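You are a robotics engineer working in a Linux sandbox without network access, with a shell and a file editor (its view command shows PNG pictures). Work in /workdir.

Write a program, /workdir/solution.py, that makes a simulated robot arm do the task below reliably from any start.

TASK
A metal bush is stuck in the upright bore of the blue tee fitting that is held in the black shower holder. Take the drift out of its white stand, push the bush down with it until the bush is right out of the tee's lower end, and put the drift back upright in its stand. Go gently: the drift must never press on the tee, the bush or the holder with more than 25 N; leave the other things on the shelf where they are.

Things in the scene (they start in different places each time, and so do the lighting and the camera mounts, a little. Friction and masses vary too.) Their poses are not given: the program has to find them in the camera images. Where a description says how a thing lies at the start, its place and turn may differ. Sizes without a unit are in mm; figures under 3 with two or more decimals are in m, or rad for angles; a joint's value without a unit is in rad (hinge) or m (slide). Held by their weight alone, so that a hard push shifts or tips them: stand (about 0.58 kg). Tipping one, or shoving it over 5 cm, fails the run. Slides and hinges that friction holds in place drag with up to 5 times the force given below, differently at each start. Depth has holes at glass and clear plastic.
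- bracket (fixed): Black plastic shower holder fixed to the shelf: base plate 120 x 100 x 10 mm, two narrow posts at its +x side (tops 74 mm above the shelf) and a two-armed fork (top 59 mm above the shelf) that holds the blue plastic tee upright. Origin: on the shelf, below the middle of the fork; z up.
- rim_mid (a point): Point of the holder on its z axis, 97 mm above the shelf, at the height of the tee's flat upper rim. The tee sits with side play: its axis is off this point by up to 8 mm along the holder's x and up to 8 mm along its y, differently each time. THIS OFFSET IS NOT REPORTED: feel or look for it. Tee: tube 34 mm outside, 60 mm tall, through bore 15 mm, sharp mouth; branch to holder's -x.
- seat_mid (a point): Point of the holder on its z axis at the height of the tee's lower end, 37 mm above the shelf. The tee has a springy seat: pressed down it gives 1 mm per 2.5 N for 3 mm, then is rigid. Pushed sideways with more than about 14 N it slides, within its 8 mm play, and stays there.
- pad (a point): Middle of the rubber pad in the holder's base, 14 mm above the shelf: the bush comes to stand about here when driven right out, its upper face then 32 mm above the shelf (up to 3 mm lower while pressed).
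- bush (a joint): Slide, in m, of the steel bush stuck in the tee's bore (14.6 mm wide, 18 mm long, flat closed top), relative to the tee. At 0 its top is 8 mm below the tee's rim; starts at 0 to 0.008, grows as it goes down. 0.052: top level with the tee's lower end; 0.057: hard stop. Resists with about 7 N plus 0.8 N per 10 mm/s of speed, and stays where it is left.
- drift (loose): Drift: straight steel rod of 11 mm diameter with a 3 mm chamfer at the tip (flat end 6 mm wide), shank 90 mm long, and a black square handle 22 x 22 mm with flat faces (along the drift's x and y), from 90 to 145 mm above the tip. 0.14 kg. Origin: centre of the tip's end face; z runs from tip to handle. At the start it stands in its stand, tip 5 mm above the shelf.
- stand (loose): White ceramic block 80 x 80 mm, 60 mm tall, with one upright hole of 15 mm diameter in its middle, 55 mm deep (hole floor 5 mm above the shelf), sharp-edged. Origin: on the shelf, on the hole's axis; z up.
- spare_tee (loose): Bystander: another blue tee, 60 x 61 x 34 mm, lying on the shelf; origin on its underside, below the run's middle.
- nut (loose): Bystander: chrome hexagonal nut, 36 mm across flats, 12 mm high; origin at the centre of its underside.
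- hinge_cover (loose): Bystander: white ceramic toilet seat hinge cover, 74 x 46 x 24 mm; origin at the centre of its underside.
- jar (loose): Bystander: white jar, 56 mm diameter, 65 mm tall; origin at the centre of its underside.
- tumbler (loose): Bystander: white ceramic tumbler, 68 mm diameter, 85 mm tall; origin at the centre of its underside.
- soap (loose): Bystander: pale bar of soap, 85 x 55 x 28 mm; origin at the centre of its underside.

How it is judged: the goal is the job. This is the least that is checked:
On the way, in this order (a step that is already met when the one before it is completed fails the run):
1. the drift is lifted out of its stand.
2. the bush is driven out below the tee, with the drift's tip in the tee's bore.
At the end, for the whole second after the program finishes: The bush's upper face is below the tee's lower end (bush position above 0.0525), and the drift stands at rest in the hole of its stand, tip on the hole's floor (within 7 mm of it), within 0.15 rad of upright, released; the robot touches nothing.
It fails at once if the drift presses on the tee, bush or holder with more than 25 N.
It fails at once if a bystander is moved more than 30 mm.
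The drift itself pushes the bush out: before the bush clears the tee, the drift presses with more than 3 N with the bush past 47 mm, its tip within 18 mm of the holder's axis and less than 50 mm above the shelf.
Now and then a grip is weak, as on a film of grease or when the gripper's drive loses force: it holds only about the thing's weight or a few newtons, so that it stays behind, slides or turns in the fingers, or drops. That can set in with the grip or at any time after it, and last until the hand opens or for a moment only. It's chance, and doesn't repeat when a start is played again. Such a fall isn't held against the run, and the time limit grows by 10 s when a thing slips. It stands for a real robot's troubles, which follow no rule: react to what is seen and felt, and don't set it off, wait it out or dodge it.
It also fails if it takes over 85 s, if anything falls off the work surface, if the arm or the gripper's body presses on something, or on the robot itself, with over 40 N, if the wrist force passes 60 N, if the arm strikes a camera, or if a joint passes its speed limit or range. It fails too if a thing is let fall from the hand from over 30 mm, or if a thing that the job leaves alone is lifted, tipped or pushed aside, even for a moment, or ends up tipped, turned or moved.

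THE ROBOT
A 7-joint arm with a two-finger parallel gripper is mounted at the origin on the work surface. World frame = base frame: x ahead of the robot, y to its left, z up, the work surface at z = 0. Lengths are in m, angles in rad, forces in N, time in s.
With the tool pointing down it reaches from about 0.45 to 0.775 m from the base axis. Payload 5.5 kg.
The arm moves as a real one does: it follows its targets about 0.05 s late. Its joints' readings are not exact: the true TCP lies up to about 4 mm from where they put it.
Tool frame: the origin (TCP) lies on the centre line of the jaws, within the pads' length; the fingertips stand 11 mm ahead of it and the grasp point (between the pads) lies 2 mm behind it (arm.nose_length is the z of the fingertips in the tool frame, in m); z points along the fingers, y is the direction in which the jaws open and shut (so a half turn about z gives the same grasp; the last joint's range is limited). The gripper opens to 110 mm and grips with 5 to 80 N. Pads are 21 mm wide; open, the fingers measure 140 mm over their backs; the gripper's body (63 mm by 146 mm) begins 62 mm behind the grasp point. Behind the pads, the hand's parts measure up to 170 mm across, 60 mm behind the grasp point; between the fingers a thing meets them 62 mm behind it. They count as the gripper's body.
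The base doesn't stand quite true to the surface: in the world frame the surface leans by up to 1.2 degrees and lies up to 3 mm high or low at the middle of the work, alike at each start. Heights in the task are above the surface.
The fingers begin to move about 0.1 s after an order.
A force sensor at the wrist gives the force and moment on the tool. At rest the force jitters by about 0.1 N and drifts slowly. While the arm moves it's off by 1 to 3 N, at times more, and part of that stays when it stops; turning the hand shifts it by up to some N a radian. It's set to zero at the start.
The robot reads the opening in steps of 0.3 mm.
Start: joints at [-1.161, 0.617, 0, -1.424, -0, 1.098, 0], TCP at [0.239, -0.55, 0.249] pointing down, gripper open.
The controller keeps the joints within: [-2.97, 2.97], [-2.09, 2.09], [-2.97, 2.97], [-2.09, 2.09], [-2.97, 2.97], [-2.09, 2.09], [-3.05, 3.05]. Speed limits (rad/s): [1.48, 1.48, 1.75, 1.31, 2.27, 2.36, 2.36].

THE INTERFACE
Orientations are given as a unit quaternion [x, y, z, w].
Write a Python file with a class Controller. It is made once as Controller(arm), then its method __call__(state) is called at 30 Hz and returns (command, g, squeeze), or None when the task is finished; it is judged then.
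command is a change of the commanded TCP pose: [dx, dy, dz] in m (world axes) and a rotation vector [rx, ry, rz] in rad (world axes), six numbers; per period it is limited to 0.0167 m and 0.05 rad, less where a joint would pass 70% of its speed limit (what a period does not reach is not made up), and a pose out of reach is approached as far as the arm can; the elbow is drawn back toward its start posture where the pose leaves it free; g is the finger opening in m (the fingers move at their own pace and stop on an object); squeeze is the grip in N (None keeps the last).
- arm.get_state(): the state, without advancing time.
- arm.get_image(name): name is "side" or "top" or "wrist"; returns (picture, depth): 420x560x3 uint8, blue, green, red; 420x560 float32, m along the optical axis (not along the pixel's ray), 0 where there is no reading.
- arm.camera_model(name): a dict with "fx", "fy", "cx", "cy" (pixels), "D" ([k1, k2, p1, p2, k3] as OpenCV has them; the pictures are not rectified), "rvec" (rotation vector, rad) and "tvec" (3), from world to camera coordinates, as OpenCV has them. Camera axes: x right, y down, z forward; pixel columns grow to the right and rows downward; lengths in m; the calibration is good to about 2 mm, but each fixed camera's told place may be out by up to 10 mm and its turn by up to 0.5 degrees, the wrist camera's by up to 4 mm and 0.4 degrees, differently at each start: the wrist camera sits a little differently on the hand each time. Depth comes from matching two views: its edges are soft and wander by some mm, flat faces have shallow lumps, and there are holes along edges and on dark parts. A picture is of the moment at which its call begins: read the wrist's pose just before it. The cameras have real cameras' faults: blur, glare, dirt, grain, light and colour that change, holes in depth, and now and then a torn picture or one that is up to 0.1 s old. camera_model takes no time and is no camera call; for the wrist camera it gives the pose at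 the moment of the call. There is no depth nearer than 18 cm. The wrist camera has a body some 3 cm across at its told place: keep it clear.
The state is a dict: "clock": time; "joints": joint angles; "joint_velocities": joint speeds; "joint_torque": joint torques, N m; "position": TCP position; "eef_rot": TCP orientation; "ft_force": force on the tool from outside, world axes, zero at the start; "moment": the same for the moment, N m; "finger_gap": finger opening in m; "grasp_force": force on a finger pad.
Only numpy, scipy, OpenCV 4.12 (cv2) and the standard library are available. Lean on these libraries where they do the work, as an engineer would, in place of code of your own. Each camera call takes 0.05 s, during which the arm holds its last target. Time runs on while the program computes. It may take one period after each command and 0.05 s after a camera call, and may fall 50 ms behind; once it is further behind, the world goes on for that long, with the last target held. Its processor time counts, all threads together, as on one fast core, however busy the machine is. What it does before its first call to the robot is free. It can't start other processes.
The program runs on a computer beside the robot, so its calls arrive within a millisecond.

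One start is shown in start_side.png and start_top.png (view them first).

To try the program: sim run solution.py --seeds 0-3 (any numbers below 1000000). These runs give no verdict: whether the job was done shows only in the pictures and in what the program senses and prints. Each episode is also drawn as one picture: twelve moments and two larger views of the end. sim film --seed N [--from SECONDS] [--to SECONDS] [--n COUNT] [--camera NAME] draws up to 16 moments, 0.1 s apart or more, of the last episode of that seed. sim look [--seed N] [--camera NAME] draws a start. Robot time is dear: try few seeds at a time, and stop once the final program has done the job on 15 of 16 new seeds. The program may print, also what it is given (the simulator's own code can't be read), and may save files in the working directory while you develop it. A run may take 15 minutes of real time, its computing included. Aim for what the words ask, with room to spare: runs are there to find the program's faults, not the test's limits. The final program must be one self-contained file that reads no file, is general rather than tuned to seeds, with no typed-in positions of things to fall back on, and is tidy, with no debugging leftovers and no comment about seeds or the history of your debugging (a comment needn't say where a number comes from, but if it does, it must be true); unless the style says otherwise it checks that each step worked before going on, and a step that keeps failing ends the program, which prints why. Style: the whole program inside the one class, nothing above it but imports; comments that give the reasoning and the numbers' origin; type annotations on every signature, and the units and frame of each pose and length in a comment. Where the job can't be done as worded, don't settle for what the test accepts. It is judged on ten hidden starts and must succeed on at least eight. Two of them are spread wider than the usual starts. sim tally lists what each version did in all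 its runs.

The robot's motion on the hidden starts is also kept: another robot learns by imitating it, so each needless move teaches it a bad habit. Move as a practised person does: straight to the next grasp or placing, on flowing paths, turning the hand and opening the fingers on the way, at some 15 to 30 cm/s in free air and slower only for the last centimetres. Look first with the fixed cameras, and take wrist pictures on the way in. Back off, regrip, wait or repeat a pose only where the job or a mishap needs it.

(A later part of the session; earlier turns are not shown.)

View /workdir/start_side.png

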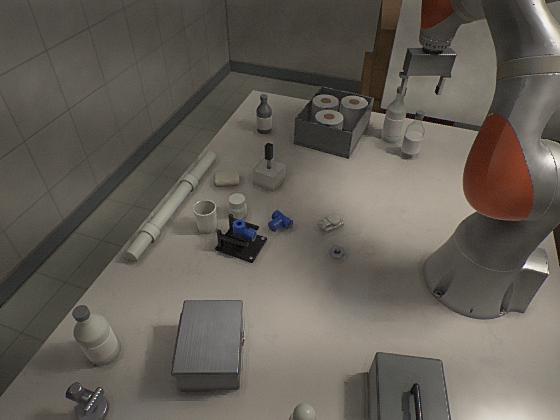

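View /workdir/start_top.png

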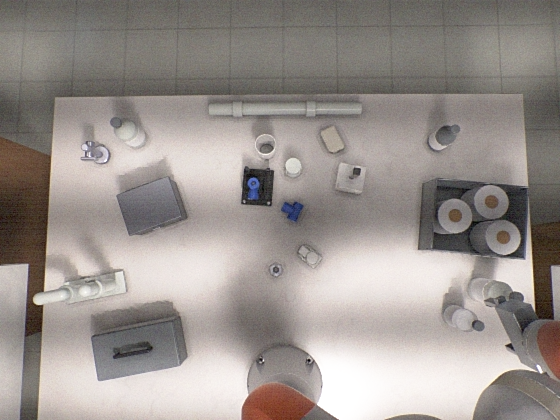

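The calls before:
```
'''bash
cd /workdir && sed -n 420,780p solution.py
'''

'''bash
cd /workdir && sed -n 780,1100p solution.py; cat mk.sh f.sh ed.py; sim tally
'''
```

```text
        for _ in range(self.TRIES):
            drift, obstacles = yield from self._search_shelf()
            everything = np.vstack([obstacles, self.clutter])
            grip, attitude = self._side_grip(drift, self.LYING_HOLD, np.pi / 4)
            across = drift.axis @ self._laid_at(grip).axis > np.cos(0.3)
            if across and 0.45 < np.hypot(*grip[:2]) < 0.70 and self._count_in_hand(everything, grip, attitude) < 3:
                yield from self._lift_lying(drift, grip, attitude)
                yield from self._move(*self._upright_at(grip + self.CARRY_HEIGHT * self.up), 0.02)
                # Swinging round with the base keeps the wrist in the same posture.
                attitude = self._facing(self.hole) * self._facing(self.target).inv() * self.attitude
                over = self.hole + (self.CARRY_HEIGHT - self.STAND_HEIGHT) * self.up
                yield from self._move(over - attitude.apply(self.held.tip), attitude, 0.02)
                return
            laid = self._plan_lay(everything)
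            yield from self._lift_lying(*self._plan_pick(drift, obstacles))
            attitude = laid.turn * self.held.turn.inv()
            place = laid.tip - attitude.apply(self.held.tip)
            if self._angle_to(attitude) > 2.0:  # go by the last joint's mid range, not past its end
                yield from self._move(self.target, self._facing(self.target) * self.IN_LINE, 0.07)
            yield from self._move(place + 0.16 * self.up, attitude, 0.004)
            yield from self._move(place + 0.014 * self.up, attitude, 0.004, 0.15)
            yield from self._touch_down(place - 0.008 * self.up, attitude)
            self.last_tip = laid.at(self.HOLD)
            yield from self._let_go(self.NARROW_GAP)
        raise self.Failure("the fallen drift cannot be laid where the hand can stand it up")

    def _lift_lying(self, drift: Pose, grip: np.ndarray, attitude: Rotation) -> Steps:
        """Grips the fallen `drift` (world) at a TCP pose (m, world) and lifts it above all other things."""
        back = attitude.apply([0.0, 0.0, -1.0])
        self.gap = self.NARROW_GAP
        yield from self._move(grip + 0.15 * back, attitude, 0.004)
        yield from self._move(grip + 0.022 * back, attitude, 0.006, 0.12, back)
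        if (yield from self._touch_down(grip, attitude)) > 0.007:
            raise self.Failure("something is in the way of the fallen drift's handle")
        grip = self.target.copy()
        yield from self._close(grip, attitude)
        self.held = self._to_tool(drift, grip, attitude)
        self.held.tip[1] -= self.held.at(self._hold())[1]  # the fingers centre it
        yield from self._move(grip + 0.16 * self.up, attitude, 0.02, 0.15)

    def _search_shelf(self) -> Steps:
        """Looks round where the drift was lost; returns its world pose and the points (m) of all else in view."""
        self.gap = self.OPEN_GAP
        # From 30 cm up a picture takes in all it can have reached; the later views see past the hand.
        for shift in ([0.0, 0.0, 0.0], [-0.15, 0.0, 0.0], [0.0, 0.15, 0.0], [0.0, -0.15, 0.0]):
            yield from self._move(*self._viewpoint(self.last_tip + self._facing(self.last_tip).apply(shift), 0.30), 0.002)
            drift = self._find_lying(self._look("wrist"))
            if drift is None:
                continue
            # A closer look confirms it, and that it has come to rest.
            position, attitude = self._viewpoint(drift.at(self.SHANK_LENGTH), 0.20)
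            yield from self._move(position, attitude, 0.001)
            for _ in range(self.TRIES):
                view = self._look("wrist")
                found = self._find_lying(view)
                if found is not None and np.linalg.norm(found.at(self.HOLD) - drift.at(self.HOLD)) < 0.004:
                    points = view.cloud[::2, ::2][self._height(view.cloud[::2, ::2]) > 0.007]
                    x, y, z = found.turn.inv().apply(points - found.at(self.DRIFT_LENGTH / 2)).T
                    return found, points[(np.hypot(x, y) > 0.020) | (abs(z) > self.DRIFT_LENGTH / 2 + 0.008)]
                drift = found or drift
                yield self._steer(position, attitude, 0.05)
        raise self.Failure("the fallen drift is nowhere to be seen")

    def _viewpoint(self, point: np.ndarray, height: float) -> tuple[np.ndarray, Rotation]:
        """TCP pose (m, world) `height` m above the shelf that shows the shelf at `point` (m) clear of the fingers."""
        radius = np.hypot(*point[:2])
        wanted = radius - 0.04  # the camera is on the hand's outer side
        reach = np.clip(wanted, self.INNER_REACH, 0.70)
        position = point * reach / radius
        position += (height - self._height(position)) * self.up
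        tilt = Rotation.from_euler("y", np.clip(np.arctan2(reach - wanted, height), 0.0, 0.6))
        return position, self._facing(point) * tilt * self.IN_LINE

    def _plan_pick(self, drift: Pose, obstacles: np.ndarray) -> tuple[Pose, np.ndarray, Rotation]:
        """A grip from above on a fallen `drift` (world), within reach and clear of `obstacles` (m).

        Returns the drift as the pads will roll it, and the TCP pose (m, world).
        """
        best, least = None, 15.0  # cost in points hit; a few are only soft edges in the depth
        holds, leans = (self.LYING_HOLD, 0.103, 0.130), np.linspace(-0.6, 0.6, 7)
        for hold, lean, roll, twist in product(holds, leans, (0.0, 0.18, -0.18), (0.0, np.pi)):
            rolled = self.Pose(drift.tip, drift.turn * Rotation.from_euler("z", roll))
            grip, attitude = self._side_grip(rolled, hold, lean)
            attitude = attitude * Rotation.from_euler("z", twist)
            back = attitude.apply([0.0, 0.0, -1.0])
            tilt = np.arccos(min(back @ self.up, 1.0))
            turn = (attitude * (self._facing(grip) * self.IN_LINE).inv()).magnitude()
            wrist = np.hypot(*(grip + self.WRIST_SETBACK * back)[:2])
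            if tilt < 0.7 and turn < 1.9 and self.WRIST_RANGE[0] < wrist < self.WRIST_RANGE[1]:
                cost = self._count_in_hand(obstacles, grip, attitude) + 4 * tilt + 2 * abs(lean) + 15 * abs(roll) + turn
                if cost < least:
                    best, least = (rolled, grip, attitude), cost
        if best is None:
            raise self.Failure("the fallen drift lies where the hand cannot get at it")
        return best

    def _plan_lay(self, obstacles: np.ndarray) -> Pose:
        """The nearest world pose in which to lay the drift with room for the hand among `obstacles` (m)."""
        spots = [radius * np.array([np.cos(bearing), np.sin(bearing), 0.0])
                 for radius, bearing in product(np.arange(0.46, 0.69, 0.02), np.arange(-0.9, 0.91, 0.05))]
        for spot in sorted(spots, key=lambda spot: np.linalg.norm(spot - self.target)):
            drift = self._laid_at(spot)
            near = obstacles[np.hypot(*(obstacles - spot)[:, :2].T) < 0.35]
            _, y, z = drift.turn.inv().apply(near - drift.at(self.DRIFT_LENGTH / 2)).T
            # 15 mm and more of margin, for the error in the fixed camera's place.
            if np.sum((abs(y) < 0.050) & (abs(z) < self.DRIFT_LENGTH / 2 + 0.020)) < 2 and all(
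                    self._count_in_hand(near, *self._side_grip(drift, self.LYING_HOLD, lean), 0.015) < 2
                    for lean in (0.0, np.pi / 4)):
                return drift
        raise self.Failure("there is no clear spot on which to turn the fallen drift")

    def _laid_at(self, spot: np.ndarray) -> Pose:
        """World pose of a drift lying x up with its handle at `spot` (m), across the line from the base.

        The tip points the way that later has the hand lean from the stand toward the middle of the shelf.
        """
        axis = np.copysign(1.0, self.hole[1]) * self._facing(spot).apply([0.0, 1.0, 0.0])
        turn = Rotation.from_matrix(np.c_[self.up, np.cross(axis, self.up), axis])
        return self.Pose(spot + (self.HANDLE_HALF - self._height(spot)) * self.up - self.LYING_HOLD * axis, turn)

    def _side_grip(self, drift: Pose, hold: float, lean: float) -> tuple[np.ndarray, Rotation]:
        """TCP pose (m, world) `hold` m from the tip of a drift that lies x up, leaning back by `lean` (rad).

        The camera is on the tip's side. The TCP is 8 mm above the axis, so the pads' corners clear the shelf.
        """
        grip = drift.at(hold) + drift.turn.apply([0.008, 0.0, 0.0])
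        return grip, drift.turn * Rotation.from_euler("y", -np.pi / 2 - lean)

    def _count_in_hand(self, points: np.ndarray, tcp: np.ndarray, attitude: Rotation, margin: float = 0.003) -> int:
        """How many world points (m) the hand, opened narrowly, sweeps within `margin` (m) on its way to a pose."""
        x, y, z = attitude.inv().apply(points - tcp).T
        fingers = (abs(x) < self.PAD_HALF + margin) & (abs(y) < self.NARROW_GAP / 2 + 0.015 + margin) & (z < 0.011)
        body = (abs(x) < 0.032 + margin) & (abs(y) < 0.085 + margin) & (z < -0.060 + margin)
        wrist = (np.hypot(x, y) < 0.090 + margin) & (z < -0.110 + margin)  # takes in the camera
        return int(np.sum(fingers | body | wrist))

    def _touch_down(self, position: np.ndarray, attitude: Rotation) -> Steps:
        """Creeps to the TCP `position` (m), stopping at a touch; returns the distance (m) that was left."""
        for _ in range(5):  # the force reading settles
            yield self._steer(position, attitude, self.ENTRY_SPEED)
        self.tare = np.median(list(self.loads)[-3:], axis=0)
        for _ in self._within(4.0, "the hand cannot get down to the shelf"):
            left = float(np.linalg.norm(position - self.target))
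            if left < 0.001 or self._push() > 4.0:
                break
            yield self._steer(position, attitude, self.ENTRY_SPEED if left > 0.012 else 0.008)
        yield self._recoil(0.0)
        return left

    # ---------------------------------------------------------------- motion

    def _within(self, seconds: float, complaint: str) -> Generator[None, None, None]:
        """Loop counter for a step that must be over in `seconds`."""
        end = self.state["clock"] + seconds
        while self.state["clock"] < end:
            yield
        raise self.Failure(complaint)

    def _home_in(self, name: str, hover: Callable[[], tuple[np.ndarray, Rotation]],
                 sight: Callable[[View], Optional[np.ndarray]], marks: list[float], tolerance: float) -> Steps:
        """Flies to the TCP pose `hover()`, taking a wrist picture at each distance in `marks` (m).

        A picture may be torn or old, so `sight` must return the same world point (m) twice, within
        `tolerance` (m), before the hand may go down.
        """
        seen: list[np.ndarray] = []
        shots, since = 0, 3
        for _ in self._within(12.0, f"the hand cannot get above {name}"):
            position, attitude = hover()
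            yield self._steer(position, attitude, self.CRUISE)
            since += 1
            away = position - self.target
            near = np.linalg.norm(self._flat(away)) < marks[min(shots, len(marks) - 1)]
            if not near or away @ self.up > 0.020 or since < 3:
                continue
            found = sight(self._look("wrist"))
            shots, since = shots + 1, 0
            if found is not None:
                if shots >= len(marks) and any(np.linalg.norm(found - other) < tolerance for other in seen):
                    return
                seen.append(found)
            if shots > 12:
                raise self.Failure(f"the wrist camera cannot make out {name}")

    def _move(self, position: np.ndarray, attitude: Rotation, tolerance: float, speed: float = CRUISE,
              axis: Optional[np.ndarray] = None) -> Steps:
        """Moves the TCP to within `tolerance` (m) of `position` (m), turning it to `attitude`."""
        for _ in self._within(10.0, "the arm cannot reach its goal"):
            if np.linalg.norm(position - self.target) < tolerance and self._angle_to(attitude) < 10 * tolerance:
                return
            if self.gap == 0.0:
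                self._check_grip()
            yield self._steer(position, attitude, speed, axis)

    def _steer(self, position: np.ndarray, attitude: Rotation, speed: float, axis: Optional[np.ndarray] = None) -> Command:
        """One period toward a TCP pose (m, world), at up to `speed` (m/s).

        Travel along `axis` (default: up) and across it brake separately, which rounds the corners.
        """
        axis = self.up if axis is None else axis
        away = position - self.target
        along = (away @ axis) * axis
        across = away - along
        distance = np.linalg.norm(across)
        if distance > 0.10:  # bend a long path round the base instead of cutting inside the arm's reach
            ahead = self.target + across * 0.10 / distance
            least = min(self.INNER_REACH, np.hypot(*position[:2]))
            ahead[:2] *= max(1.0, least / np.hypot(*ahead[:2]))
            across = self._unit(ahead - self.target) * distance
        wish = sum(self._unit(part) * min(speed, self._braking(np.linalg.norm(part))) for part in (along, across))
        return self._command(self._limit(wish, speed), attitude, distance / speed)

    def _feed(self, mouth: np.ndarray, speed: float, yielding: bool) -> Command:
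        """One period of lowering the upright drift at `speed` (m/s) on the axis through `mouth` (m).

        When `yielding`, `mouth` is shifted in place the way the wall pushes, so the shank runs free.
        """
        self._check_grip()
        if yielding:
            # The moment shows a side load far more cleanly than the force does while the arm moves.
            lever = self.attitude.apply(self.held.tip + [0.0, 0.0, self.SENSOR_SETBACK])
            force, moment = np.split(self.loads[-1] - self.tare, 2)
            moment = moment - np.cross(lever, (force @ self.up) * self.up)
            side = np.cross(moment, self.up) / (lever @ self.up)
            # 2 mm/s per N above 0.4 N: stable against the few N/mm with which the grip resists.
            mouth += self._limit(0.002 * (side - self._limit(side, 0.4)), 0.010) * self.PERIOD
        position, attitude = self._upright_at(mouth)
        across = self._flat(position - self.target)
        wish = self._unit(across) * self._braking(np.linalg.norm(across)) - speed * self.up
        return self._command(wish, attitude, 0.0)

    def _recoil(self, length: float) -> Command:
        """Stops at once and draws back by `length` (m) beyond what the arm still had to catch up."""
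        step = length * self.up - self.velocity * self.LAG
        self.target = self.target + step
        self.velocity, self.spin = np.zeros(3), np.zeros(3)
        return np.r_[step, self.spin], self.gap, self.squeeze

    def _command(self, wish: np.ndarray, attitude: Rotation, time_left: float) -> Command:
        """Ramps to the velocity `wish` (m/s) and spreads the turn to `attitude` over `time_left` (s)."""
        # The arm drops what it cannot reach in a period, so the record of its target follows the readings.
        self.target = self.target + 0.1 * (self.state["position"] + self.LAG * self.velocity - self.target)
        actual = Rotation.from_rotvec(self.LAG * self.spin) * Rotation.from_quat(self.state["eef_rot"])
        self.attitude = Rotation.from_rotvec(0.1 * (actual * self.attitude.inv()).as_rotvec()) * self.attitude

        turn = (attitude * self.attitude.inv()).as_rotvec()
        spin = self._limit(turn / max(time_left, 0.17), self.TURN_RATE)
        self.spin = self.spin + self._limit(spin - self.spin, 6.0 * self.PERIOD)
        self.velocity = self.velocity + self._limit(wish - self.velocity, self.ACCEL * self.PERIOD)
        self.target = self.target + self.velocity * self.PERIOD
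        self.attitude = Rotation.from_rotvec(self.spin * self.PERIOD) * self.attitude
        return np.r_[self.velocity, self.spin] * self.PERIOD, self.gap, self.squeeze

    def _braking(self, distance: float) -> float:
        """Speed (m/s) from which the hand glides to rest in `distance` (m)."""
        return min(np.sqrt(self.ACCEL * distance), 7.0 * distance)

    # ---------------------------------------------------------------- touch and geometry

    def _push(self) -> float:
        """Force (N) with which the drift presses down."""
        return float((self.loads[-1] - self.tare)[:3] @ self.up)

    def _tip(self) -> np.ndarray:
        """The held drift's tip (m, world) at the commanded pose."""
        return self.target + self.attitude.apply(self.held.tip)

    def _hold(self) -> float:
        """Distance (m) along the held drift from its tip to the TCP."""
        return float(-self.held.tip @ self.held.axis)

    def _depth(self, mouth: np.ndarray) -> float:
        """How far (m) the held drift's tip is below `mouth` (m, world)."""
        return float((mouth - self._tip()) @ self.up)

    def _height(self, points: np.ndarray) -> np.ndarray:
        """Heights (m) of world points above the shelf."""
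        return points @ self.up - self.shelf

    def _flat(self, vectors: np.ndarray) -> np.ndarray:
        """The part of world vectors that is parallel to the shelf."""
        return vectors - (vectors @ self.up)[..., None] * self.up

    def _level(self) -> Rotation:
        """The world's axes tilted so that z is the shelf's normal."""
        return self._swing(np.array([0.0, 0.0, 1.0]), self.up)

    def _angle_to(self, attitude: Rotation) -> float:
        return float((attitude * self.attitude.inv()).magnitude())

    def _upright_at(self, tip: np.ndarray) -> tuple[np.ndarray, Rotation]:
        """The nearest TCP pose (m, world) that stands the held drift upright with its tip at `tip` (m)."""
        attitude = self._swing(self.attitude.apply(self.held.axis), self.up) * self.attitude
        attitude = self._reachable(attitude, tip, self.held.tip)
        return tip - attitude.apply(self.held.tip), attitude

    def _reachable(self, attitude: Rotation, pivot: np.ndarray, offset: np.ndarray) -> Rotation:
        """`attitude`, tilted about `pivot` (m, world; at `offset` in the tool frame) if the wrist is out of range."""
        lever = attitude.apply([0.0, 0.0, -self.WRIST_SETBACK] - offset)
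        radius = np.hypot(*(pivot + lever)[:2])
        tilt = (np.clip(radius, *self.WRIST_RANGE) - radius) / lever[2]
        return Rotation.from_rotvec(self._facing(pivot).apply([0.0, tilt, 0.0])) * attitude

    def _facing(self, point: np.ndarray) -> Rotation:
        """Axes with z up and x away from the base at `point` (m): the last joint is in mid range there."""
        return self._level() * Rotation.from_euler("z", np.arctan2(point[1], point[0]))

    def _pointing_down(self) -> Rotation:
        """The nearest tool orientation with the fingers square to the shelf."""
        return self._swing(self.attitude.apply([0.0, 0.0, -1.0]), self.up) * self.attitude

    def _floor(self, seat: np.ndarray) -> float:
        """Depth (m) at which the tip rests in the hole at `seat` (m, world), in the tee with the bush unloaded."""
        if seat is self.hole:
            return self.STAND_DEPTH
        return self.STOP_DEPTH - 0.003 if self.driven else 0.012

    def _standing_in(self, seat: np.ndarray) -> Pose:
        """World pose of an upright drift in the hole at `seat` (m), turned to spare the last joint a move."""
        twist = (self._facing(self.target).inv() * self._pointing_down() * self.IN_LINE).as_rotvec()[2]
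        # 1 rad, an eighth of a turn to meet the faces and the swing to the other hole stay within its range.
        turn = self._facing(seat) * Rotation.from_euler("z", np.clip(twist, -1.0, 1.0))
        return self.Pose(seat - self._floor(seat) * self.up, turn)

    def _to_tool(self, drift: Pose, tcp: np.ndarray, hand: Rotation) -> Pose:
        return self.Pose(hand.inv().apply(drift.tip - tcp), hand.inv() * drift.turn)

    @staticmethod
    def _swing(start: np.ndarray, end: np.ndarray) -> Rotation:
        """The least rotation that takes one direction to another."""
        return Rotation.align_vectors(end, start)[0]

    @staticmethod
    def _unit(vectors: np.ndarray) -> np.ndarray:
        return vectors / (np.linalg.norm(vectors, axis=-1, keepdims=True) + 1e-12)

    @staticmethod
    def _limit(vector: np.ndarray, length: float) -> np.ndarray:
        return vector * min(1.0, length / (np.linalg.norm(vector) + 1e-12))

    # ---------------------------------------------------------------- vision

    def _look(self, name: str) -> View:
        state, model = self.arm.get_state(), self.arm.camera_model(name)
        picture, depth = self.arm.get_image(name)
        focal, centre = np.array([model["fx"], model["fy"]]), np.array([model["cx"], model["cy"]])
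        if name not in self.rays:
            matrix = np.array([[focal[0], 0, centre[0]], [0, focal[1], centre[1]], [0, 0, 1]])
            pixels = np.dstack(np.indices(depth.shape, np.float32)[::-1])
            rays = cv2.undistortPoints(pixels.reshape(-1, 1, 2), matrix, model["D"]).reshape(pixels.shape)
            self.rays[name] = np.dstack([rays, np.ones_like(depth)])
        hand = Rotation.from_quat(state["eef_rot"])
        axes = Rotation.from_rotvec(model["rvec"]).as_matrix()
        eye = -axes.T @ model["tvec"] + (hand.apply(self.mount_error) if name == "wrist" else 0.0)
        local = self.rays[name] * np.where(depth > 0, depth, np.nan)[..., None]
        cloud = cv2.transform(local, np.c_[axes.T, eye])
        # The shelf fills most of the picture's middle; dividing by its colour removes the light's.
        white = np.percentile(picture[100:280:4, 140:420:4].reshape(-1, 3), 70, axis=0) + 1.0
        colour = cv2.GaussianBlur(picture.astype(np.float32), (0, 0), 0.7)
        grey = cv2.transform(colour, np.ones((1, 3)) / white.sum())
        blue = cv2.transform(colour, np.array([[1.0, 0.0, -1.0]]) / white)
```

```text
        blue = cv2.transform(colour, np.array([[1.0, 0.0, -1.0]]) / white)
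        return self.View(focal, centre, axes, eye, grey, blue, depth, cloud, np.array(state["position"]), hand)

    def _survey(self) -> None:
        """Finds the shelf, the stand and the tee, to a centimetre or two, with the fixed cameras."""
        for _ in range(self.TRIES):
            views = [self._look("top"), self._look("side")]
            planes = [self._fit_shelf(view) for view in views]
            slope = np.mean(planes, axis=0)
            self.up = self._unit(np.r_[-slope[:2], 1.0])
            self.shelf = slope[2] * self.up[2]
            top = bore = None
            for view, plane in zip(views, planes):
                # Each camera's own plane takes its error of height out.
                height = view.cloud @ np.r_[-plane[:2], 1.0] - plane[2]
                height[~self._in_reach(view.cloud)] = np.nan
                top = self._spot_handle(view, height) if top is None else top
                bore = self._spot_tee(view, height) if bore is None else bore
            if top is not None and bore is not None:
                self.bore = bore + (self.RIM_HEIGHT - self._height(bore)) * self.up
                points = views[0].cloud[::2, ::2].reshape(-1, 3)
                rise = points @ np.r_[-planes[0][:2], 1.0] - planes[0][2]
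                self.clutter = points[(rise > 0.009) & (rise < 0.30)]  # above the noise, below the arm
                self.hole = top + (self.STAND_HEIGHT - self._height(top)) * self.up
                return
        raise self.Failure("the fixed cameras do not show both the drift in its stand and the tee")

    @staticmethod
    def _in_reach(points: np.ndarray) -> np.ndarray:
        """Which world points (m) lie ahead of the robot, within its reach and a margin."""
        radius = np.hypot(points[..., 0], points[..., 1])
        return (points[..., 0] > 0.0) & (radius > 0.30) & (radius < 0.85)

    def _fit_shelf(self, view: View) -> np.ndarray:
        """(a, b, c) of the shelf's plane z = a x + b y + c (m, world) as one camera sees it."""
        points = view.cloud[::3, ::3][self._in_reach(view.cloud[::3, ::3])]
        design = np.c_[points[:, :2], np.ones(len(points))]
        plane = np.zeros(3)
        for band in (0.030, 0.012, 0.006, 0.005):  # narrows to twice the depth's noise
            on = np.abs(design @ plane - points[:, 2]) < band
            plane = np.linalg.lstsq(design[on], points[on, 2], rcond=None)[0]
        return plane

    def _spot_handle(self, view: View, height: np.ndarray) -> Optional[np.ndarray]:
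        """A point (m, world) on a small thing as tall as the standing drift, with the stand's top round it."""
        count, labels, stats, _ = cv2.connectedComponentsWithStats((height > 0.120).astype(np.uint8))
        deck = view.cloud[np.abs(height - self.STAND_HEIGHT) < 0.006]
        best, best_support = None, 100  # px; the stand's top covers about 700
        for label in range(1, count):
            if not 10 < stats[label, cv2.CC_STAT_AREA] < 250:
                continue
            blob = labels == label
            point = np.median(view.cloud[blob], axis=0).astype(float)
            support = np.sum(np.linalg.norm(deck[:, :2] - point[:2], axis=1) < 0.045)
            if 0.135 < np.percentile(height[blob], 90) < 0.165 and support > best_support:
                best, best_support = point, support
        return best

    def _spot_tee(self, view: View, height: np.ndarray) -> Optional[np.ndarray]:
        """A point (m, world) on the bluest small patch at the rim's height; the spare tee lies far lower."""
        level = np.abs(height - self.RIM_HEIGHT) < 0.010
        weight = np.where(level, np.maximum(view.blue, 0.0) / (view.grey + 0.2), 0.0)
        # The rim is 11 px wide in the fixed cameras; a wider face or a long edge is something else.
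        patch = cv2.blur(weight, (11, 11)) * (cv2.blur(level.astype(np.float32), (41, 41)) < 0.17)
        row, column = np.unravel_index(patch.argmax(), patch.shape)
        if patch[row, column] < 0.08:
            return None
        window = np.s_[max(row - 6, 0):row + 7, max(column - 6, 0):column + 7]
        return np.median(view.cloud[window][weight[window] > patch[row, column] / 2], axis=0).astype(float)

    def _maximise(self, score: Callable[[np.ndarray], np.ndarray], spread: list[float],
                  rounds: int = 8) -> tuple[np.ndarray, float]:
        """Cross-entropy search about zero for the best of `score`, which rates many rows of offsets at once."""
        scale = np.array(spread)
        mean, covariance = np.zeros(len(scale)), np.eye(len(scale))
        for _ in range(rounds):
            trials = self.rng.multivariate_normal(mean, covariance, 160, method="cholesky")
            trials[0] = mean
            # The slight pull to zero decides what the picture leaves open.
            rating = score(trials * scale) - 0.004 * np.sum(trials ** 2, axis=1)
            elite = trials[np.argsort(rating)[-16:]]
            mean, covariance = elite.mean(axis=0), np.cov(elite.T) + 0.15 * covariance
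        return mean * scale, float(score(mean[None] * scale)[0])

    def _calibrate_mount(self) -> None:
        """Finds the wrist camera's true place on the hand from the dark outlines of the open fingertips."""
        half, nose, pad = self.state["finger_gap"] / 2, self.arm.nose_length, self.PAD_HALF
        points, outward = [], []  # m, tool frame
        for side, share in product((1, -1), np.linspace(0.15, 0.85, 6)):
            points += [[-pad, side * (half + 0.015 * share), nose],
                       [pad * (2 * share - 1), side * half, nose],
                       [pad, side * half, nose - 0.022 * share]]
            outward += [[-1, 0, 0], [0, -side, 0], [0, -side, 0]]
        for _ in range(self.TRIES):
            view = self._look("wrist")

            def score(errors: np.ndarray) -> np.ndarray:
                world = view.tcp + (np.array(points) - errors[:, None]) @ view.hand.as_matrix().T
                return view.contrast(view.grey, world, view.hand.apply(outward)).mean(axis=1)

            error, quality = self._maximise(score, [0.003] * 3)
            if quality > 0.12:
                self.mount_error = error
                return
        raise self.Failure("the wrist camera does not show the fingertips")

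    def _find_bore(self, view: View, guess: np.ndarray) -> Optional[np.ndarray]:
        """Middle (m, world) of the tee's mouth: a blue ring."""
        return self._find_mouth(view, guess, view.blue, [(self.HOLE_RADIUS, 1), (self.TEE_RADIUS, -1)])

    def _find_hole(self, view: View, guess: np.ndarray) -> Optional[np.ndarray]:
        """Middle (m, world) of the stand's mouth: a dark disc in the white top."""
        return self._find_mouth(view, guess, view.grey, [(self.HOLE_RADIUS, 1)])

    def _find_mouth(self, view: View, guess: np.ndarray, image: np.ndarray,
                    circles: list[tuple[float, int]]) -> Optional[np.ndarray]:
        """Fits level circles (radius in m; 1 if `image` rises outward, else -1) within 30 mm of `guess` (m)."""
        angles = np.linspace(0, 2 * np.pi, 20, endpoint=False)
        plane = self._level().as_matrix()[:, :2].T
        ring = np.c_[np.cos(angles), np.sin(angles)] @ plane
        points = np.vstack([radius * ring for radius, _ in circles])
        across = np.vstack([sign * ring for _, sign in circles])
        middle = guess

        def score(shifts: np.ndarray) -> np.ndarray:
            rise = view.contrast(image, (middle + shifts @ plane)[:, None] + points, across)
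            return np.tanh(rise / 0.25).mean(axis=1)

        grid = np.array(list(product(np.arange(-0.030, 0.031, 0.0015), repeat=2)))
        middle = guess + grid[score(grid).argmax()] @ plane
        # The depth of the flat face round the mouth says how far along the line of sight it lies.
        face = view.sample(view.cloud, middle + np.array([0.011, 0.013])[:, None, None] * ring, cv2.INTER_NEAREST)
        rise = (face - middle) @ self.up
        rise = rise[np.abs(rise) < 0.020]
        if len(rise) < 10:
            return None
        ray = middle - view.eye
        middle = middle + ray * np.median(rise) / (ray @ self.up)
        shift, quality = self._maximise(score, [0.001] * 2, 4)
        return middle + shift @ plane if quality > 0.2 else None

    def _find_stand(self, view: View) -> None:
        """Corrects the stand's mouth from the outline of its top, while the drift hides the hole itself."""
        offsets = view.cloud - self.hole.astype(np.float32)
        rise = offsets @ self.up.astype(np.float32)
        near = (np.hypot(offsets[..., 0], offsets[..., 1]) < 0.035) & (np.abs(rise) < 0.020)
        if near.sum() < 100:
            return
        level = np.median(rise[near])
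        deck = cv2.morphologyEx((np.abs(rise - level) < 0.003).astype(np.uint8), cv2.MORPH_OPEN, np.ones((3, 3)))
        labels = cv2.connectedComponents(deck)[1]
        label = np.bincount(labels[near], minlength=2)[1:].argmax() + 1
        plane = self._level().as_matrix()[:, :2]
        points = (offsets[labels == label] @ plane).astype(np.float32)
        middle, sides, _ = cv2.minAreaRect(points) if len(points) else ((0, 0), (0, 0), 0)
        if np.all(np.abs(np.array(sides) - self.STAND_WIDTH) < 0.005):
            self.hole += plane @ middle + level * self.up

    def _find_standing(self, view: View, guess: Pose, seat: np.ndarray) -> Optional[Pose]:
        """World pose of the drift in the hole at `seat` (m), near the world pose `guess` and turned like it."""
        if seat is self.hole:
            self._find_stand(view)
        offsets = view.cloud[::2, ::2].reshape(-1, 3) - guess.at(self.DRIFT_LENGTH)
        offsets = offsets[np.abs(offsets @ self.up) < 0.025]
        offsets = offsets[np.linalg.norm(offsets, axis=1) < 0.075]
        if len(offsets) < 20:
            return None
        rise = offsets @ self.up
        face = offsets[rise > np.percentile(rise, 80) - 0.003]
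        top = guess.at(self.DRIFT_LENGTH) + self._flat(face.mean(axis=0)) + np.median(face @ self.up) * self.up
        # A leaning drift touches the wall at its tip and at the mouth, so it crosses the axis midway.
        sunk = self.DRIFT_LENGTH - np.linalg.norm(top - seat)
        axis = self._unit(top - seat + sunk / 2 * self.up)
        drift = self.Pose(top - self.DRIFT_LENGTH * axis, self._swing(guess.axis, axis) * guess.turn)
        # The square repeats every quarter turn: scan that first, then refine.
        steps = (-0.002, 0.0, 0.002)
        grid = np.array(list(product(steps, steps, [0], [0], [0], np.linspace(-0.72, 0.72, 12))))
        image = self._silhouette(view, ~((view.cloud - seat) @ self.up > 0.012))

        def rate(tips: np.ndarray, frames: np.ndarray) -> np.ndarray:
            return self._rate_handle(view, image, tips, frames, False)

        drift, quality = self._fit(rate, drift, self.DRIFT_LENGTH, grid, [0.001, 0.001, 0.0, 0.006, 0.006, 0.12])
        return drift if quality > 0.3 else None

    def _find_lying(self, view: View) -> Optional[Pose]:
        """World pose of a fallen drift, flat or propped on something, with its x axis upward."""
        height = self._height(view.cloud)
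        dark = cv2.erode(((view.grey < 0.75) & (view.blue < 0.2)).astype(np.uint8), np.ones((5, 5))) > 0
        # One dark point per 6 mm cell may be on the handle's middle; try it with each heading and slope.
        points = view.cloud[dark & (height > 0.014) & (height < 0.12)].astype(float)
        points = points[np.linalg.norm(self._flat(points - self.last_tip), axis=1) < 0.30]
        points = points[np.unique(np.round(points[:, :2] / 0.006), axis=0, return_index=True)[1]]
        if len(points) == 0:
            return None
        middle = (self.SHANK_LENGTH + self.DRIFT_LENGTH) / 2
        centres = points - self.HANDLE_HALF * self.up
        tip_down = np.arcsin(np.clip((self._height(centres) - self.SHANK_RADIUS) / middle, 0.0, 1.0))
        slopes = np.c_[tip_down, np.tile([0.0, -0.25, -0.5, -0.75], (len(points), 1))]
        index, heading, slope = np.indices((len(points), 72, slopes.shape[1])).reshape(3, -1)
        angles = np.c_[heading * np.pi / 36, -np.pi / 2 + slopes[index, slope]]
        frames = (self._level() * Rotation.from_euler("ZY", angles)).as_matrix()
        tips = centres[index] - middle * frames[:, :, 2]
        image = self._silhouette(view, height < 0.008)

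        def solid(tips: np.ndarray, frames: np.ndarray) -> np.ndarray:
            # Along the top of the drift the depth must be the drift's, and beside the shank it must not.
            local = np.array([[self.HANDLE_HALF, 0, z] for z in (0.097, 0.110, 0.125, 0.138)]
                             + [[self.SHANK_RADIUS, y, z] for y in (0, 0.013, -0.013) for z in (0.01, 0.03, 0.05, 0.07)])
            probes = tips[:, None] + local @ frames.transpose(0, 2, 1)
            chunks = np.array_split(probes, len(probes) // 30000 + 1)  # cv2.remap's limit of rows
            match = np.vstack([view.agreement(chunk, 0.004) for chunk in chunks])
            return match[:, :8].mean(axis=1) - 0.8 * match[:, 8:].mean(axis=1)

        def rate(tips: np.ndarray, frames: np.ndarray) -> np.ndarray:
            shank = self._rate_shank(view, tips, frames, self.shelf * self.up - self.up)
            return (self._rate_handle(view, image, tips, frames, False) + shank + solid(tips, frames)) / 3

        likely = np.argsort(solid(tips, frames))[-2000:]
        likely = likely[np.argsort(rate(tips[likely], frames[likely]))[-3:]]
        grid = np.array(list(product([0], [0], np.linspace(-0.006, 0.006, 7), [0], [0], [0])))
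        fits = [self._fit(rate, self.Pose(tips[i], Rotation.from_matrix(frames[i])), middle, grid,
                          [0.002, 0.002, 0.002, 0.04, 0.05, 0.0], 10) for i in likely]
        drift, quality = max(fits, key=lambda fit: fit[1])
        return drift if quality > 0.6 else None

    def _track_held(self, view: View, mouth: np.ndarray) -> None:
        """Updates the drift's pose in the fingers; what has gone into the hole at `mouth` (m) is hidden.

        The camera looks almost along the drift and sees a slide poorly, so the pose is fitted with and
        without one, and a slide is believed only if it fits clearly better.
        """
        drift = self.Pose(view.tcp + view.hand.apply(self.held.tip), view.hand * self.held.turn)
        hold = self._hold()

        def rate(tips: np.ndarray, frames: np.ndarray) -> np.ndarray:
            handle = self._rate_handle(view, view.grey, tips, frames, True)
            return (handle + 2 * self._rate_shank(view, tips, frames, mouth)) / 3

        swings = np.linspace(-0.14, 0.14, 15)
        grid = np.array(list(product(np.linspace(-0.008, 0.008, 13), [0], [0], [0], swings, [0])))
        kept = self._fit(rate, drift, hold, grid, [0.0005, 0.0003, 0.0, 0.015, 0.010, 0.0], 5)
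        slides = hold - np.arange(self.PALM_HOLD, self.DRIFT_LENGTH + 0.005, 0.003)  # from palm to fingertips
        grid = np.array(list(product([0], [0], slides, [0], swings, [0])))
        slid = self._fit(rate, drift, hold, grid, [0.0005, 0.0003, 0.002, 0.015, 0.010, 0.0], 5)
        slide = (drift.tip - slid[0].tip) @ drift.axis
        believed = abs(slide) > (0.002 if self.shaken else self.SLIP) and slid[1] > kept[1] + 0.02
        drift, quality = slid if believed else kept
        if quality > 0.42:
            self.held = self._to_tool(drift, view.tcp, view.hand)

    def _fit(self, rate: Callable[[np.ndarray, np.ndarray], np.ndarray], drift: Pose, pivot: float,
             grid: np.ndarray, spread: list[float], rounds: int = 6) -> tuple[Pose, float]:
        """The pose near `drift` (world) that `rate` likes best: scans `grid`, then refines within `spread`.

        Both are a shift (m) and a rotation vector (rad) in the drift frame, about the point `pivot` m from the tip.
        """

        def vary(changes: np.ndarray) -> tuple[np.ndarray, np.ndarray]:
            frames = (drift.turn * Rotation.from_rotvec(changes[:, 3:])).as_matrix()
            return drift.at(pivot) + drift.turn.apply(changes[:, :3]) - pivot * frames[:, :, 2], frames

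        start = grid[rate(*vary(grid)).argmax()]
        change, quality = self._maximise(lambda changes: rate(*vary(start + changes)), spread, rounds)
        tips, frames = vary((start + change)[None])
        return self.Pose(tips[0], Rotation.from_matrix(frames[0])), quality

    @staticmethod
    def _silhouette(view: View, behind: np.ndarray) -> np.ndarray:
        """Brightness, raised at the pixels `behind`, so that the handle stands out on the black holder too."""
        return view.grey + 0.2 * cv2.GaussianBlur(behind.astype(np.float32), (0, 0), 1.0)

    def _rate_handle(self, view: View, image: np.ndarray, tips: np.ndarray, frames: np.ndarray,
                     gripped: bool) -> np.ndarray:
        """How well (up to 1) the dark handle's outline fits the picture, for many world poses of the drift."""
        # The handle is a smaller box grown by the rounding. Each of its edges joins two faces, and is
        # part of the outline when just one of them is turned to the camera.
        faces = np.r_[np.eye(3), -np.eye(3)]
        pairs = [(a, b) for i, a in enumerate(faces) for b in faces[:i] if a @ b == 0]
        if gripped:  # the fingers hide all but the edges across the lower end
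            pairs = [(a, b) for a, b in pairs if (a + b)[2] < 0 and (a + b)[1] == 0]
        first, second = np.repeat(np.array(pairs), 4, axis=0).transpose(1, 0, 2)
        shares = np.tile(np.linspace(-0.85, 0.85, 4), len(pairs))[:, None]
        half_length = (self.DRIFT_LENGTH - self.SHANK_LENGTH) / 2
        box = np.array([self.HANDLE_HALF, self.HANDLE_HALF, half_length]) - self.HANDLE_ROUNDING
        local = (first + second + shares * np.cross(first, second)) * box + [0, 0, self.SHANK_LENGTH + half_length]
        points, first, second = (part @ frames.transpose(0, 2, 1) for part in (local, first, second))
        points = points + tips[:, None]
        facing = [np.einsum("nmk,nmk->nm", normal, points - view.eye)[..., None] for normal in (first, second)]
        outward = self._unit(first * np.abs(facing[1]) + second * np.abs(facing[0]))
        outline = (facing[0] * facing[1] < 0)[..., 0]
        rise = view.contrast(image, points + self.HANDLE_ROUNDING * outward, outward)
        return np.sum(np.tanh(rise / 0.3) * outline, axis=1) / np.maximum(outline.sum(axis=1), 1)

    def _rate_shank(self, view: View, tips: np.ndarray, frames: np.ndarray, mouth: np.ndarray) -> np.ndarray:
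        """The same for the shank's outline and depth, as far as it is above `mouth` (m, world)."""
        axes = frames[:, None, :, 2]
        sunk = np.maximum((mouth - tips) @ self.up, 0.0)
        lengths = np.linspace(sunk + 0.008, np.maximum(sunk + 0.015, 0.060), 8, axis=1)
        points = tips[:, None] + lengths[..., None] * axes
        sideways = self._unit(np.cross(axes, points - view.eye))
        front = np.cross(axes, sideways)

        def edge(at: np.ndarray, across: np.ndarray) -> np.ndarray:
            # Bright steel can be lighter or darker than what lies behind it, or just less blue.
            change = np.hypot(view.contrast(view.grey, at, across), view.contrast(view.blue, at, across))
            return np.tanh(change / 0.2).mean(axis=1)

        rating = sum(edge(points + self.SHANK_RADIUS * out, out)
                     + view.agreement(points + self.SHANK_RADIUS * (0.9 * front + 0.44 * out), 0.005).mean(axis=1)
                     for out in (sideways, -sideways)) / 4
        # Seen from behind, the outline ends at the top of the 3 mm chamfer; from the side, at the flat end.
        ray = self._unit(tips[:, None] - view.eye)
        cosine = np.sum(ray * axes, axis=-1, keepdims=True)
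        out = self._unit(cosine * ray - axes)
        reach = np.maximum(0.003 * abs(cosine), self.SHANK_RADIUS * abs(cosine) - 0.003 * np.sqrt(1 - cosine ** 2))
        return np.where(sunk > 0, rating, 0.8 * rating + 0.2 * edge(tips[:, None] + reach * out, out))
#!/bin/bash
# mk.sh verbose [extra]
(cat solution.py; echo "VERBOSE=$1"; cat devtail.py; [ -n "$2" ] && cat $2) | sed 's/Controller\.View/"View"/' > dev.py
f () 
{ 
    ( echo "MODE='$1';ARG=$2";
    cat fault.py ) > /tmp/x.py;
    ./mk.sh ${4:-1} /tmp/x.py;
    sim run dev.py --seeds $3 | grep -v drawn
}
import re
def sub(s,name,new):
    """replace method `name` (with decorator-less def) by text"""
    m=re.search(r'^    def %s\(.*?(?=^    (?:def |@|# -----)|\Z)'%name,s,re.S|re.M)
    assert m,name
    return s[:m.start()]+(new.strip('\n')+'\n\n' if new else '')+s[m.end():]
def rep(s,a,b):
    assert s.count(a)==1,(s.count(a),a)
    return s.replace(a,b)
versions 1-2: 9 runs
version 3, proto.py: 3 runs, on seeds 0-2; peak wrist force 37 N, highest fall 0 mm, largest shift of a thing to be left alone 0 mm
version 4, dev.py: 4 runs, on seeds 0-3; peak wrist force 14 N, highest fall 0 mm, largest shift of a thing to be left alone 0 mm
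version 5, dev.py: 8 runs, on seeds 4-11; peak wrist force 14 N, highest fall 3 mm, largest shift of a thing to be left alone 0 mm
version 6, dev.py: 2 runs, on seeds 12-13; peak wrist force 19 N, highest fall 110 mm, largest shift of a thing to be left alone 13 mm
version 7, dev.py: 2 runs, on seeds 13-14; peak wrist force 14 N, highest fall 110 mm, largest shift of a thing to be left alone 0 mm
version 8, dev.py: 2 runs, on seeds 15-16; peak wrist force 25 N, highest fall 92 mm, largest shift of a thing to be left alone 10 mm
version 9, dev.py: 1 runs, on seeds 17; peak wrist force 14 N, highest fall 0 mm, largest shift of a thing to be left alone 0 mm
version 10, dev.py: 1 runs, on seeds 18; peak wrist force 14 N, highest fall 0 mm, largest shift of a thing to be left alone 0 mm
version 11, dev.py: 1 runs, on seeds 19; peak wrist force 14 N, highest fall 0 mm, largest shift of a thing to be left alone 0 mm
version 12, dev.py: 1 runs, on seeds 20; peak wrist force 13 N, highest fall 0 mm, largest shift of a thing to be left alone 0 mm
version 13, dev.py: 1 runs, on seeds 21; peak wrist force 14 N, highest fall 0 mm, largest shift of a thing to be left alone 0 mm
version 14, dev.py: 1 runs, on seeds 22; peak wrist force 12 N, highest fall 0 mm, largest shift of a thing to be left alone 0 mm
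The program as it stands hasn't run.
```

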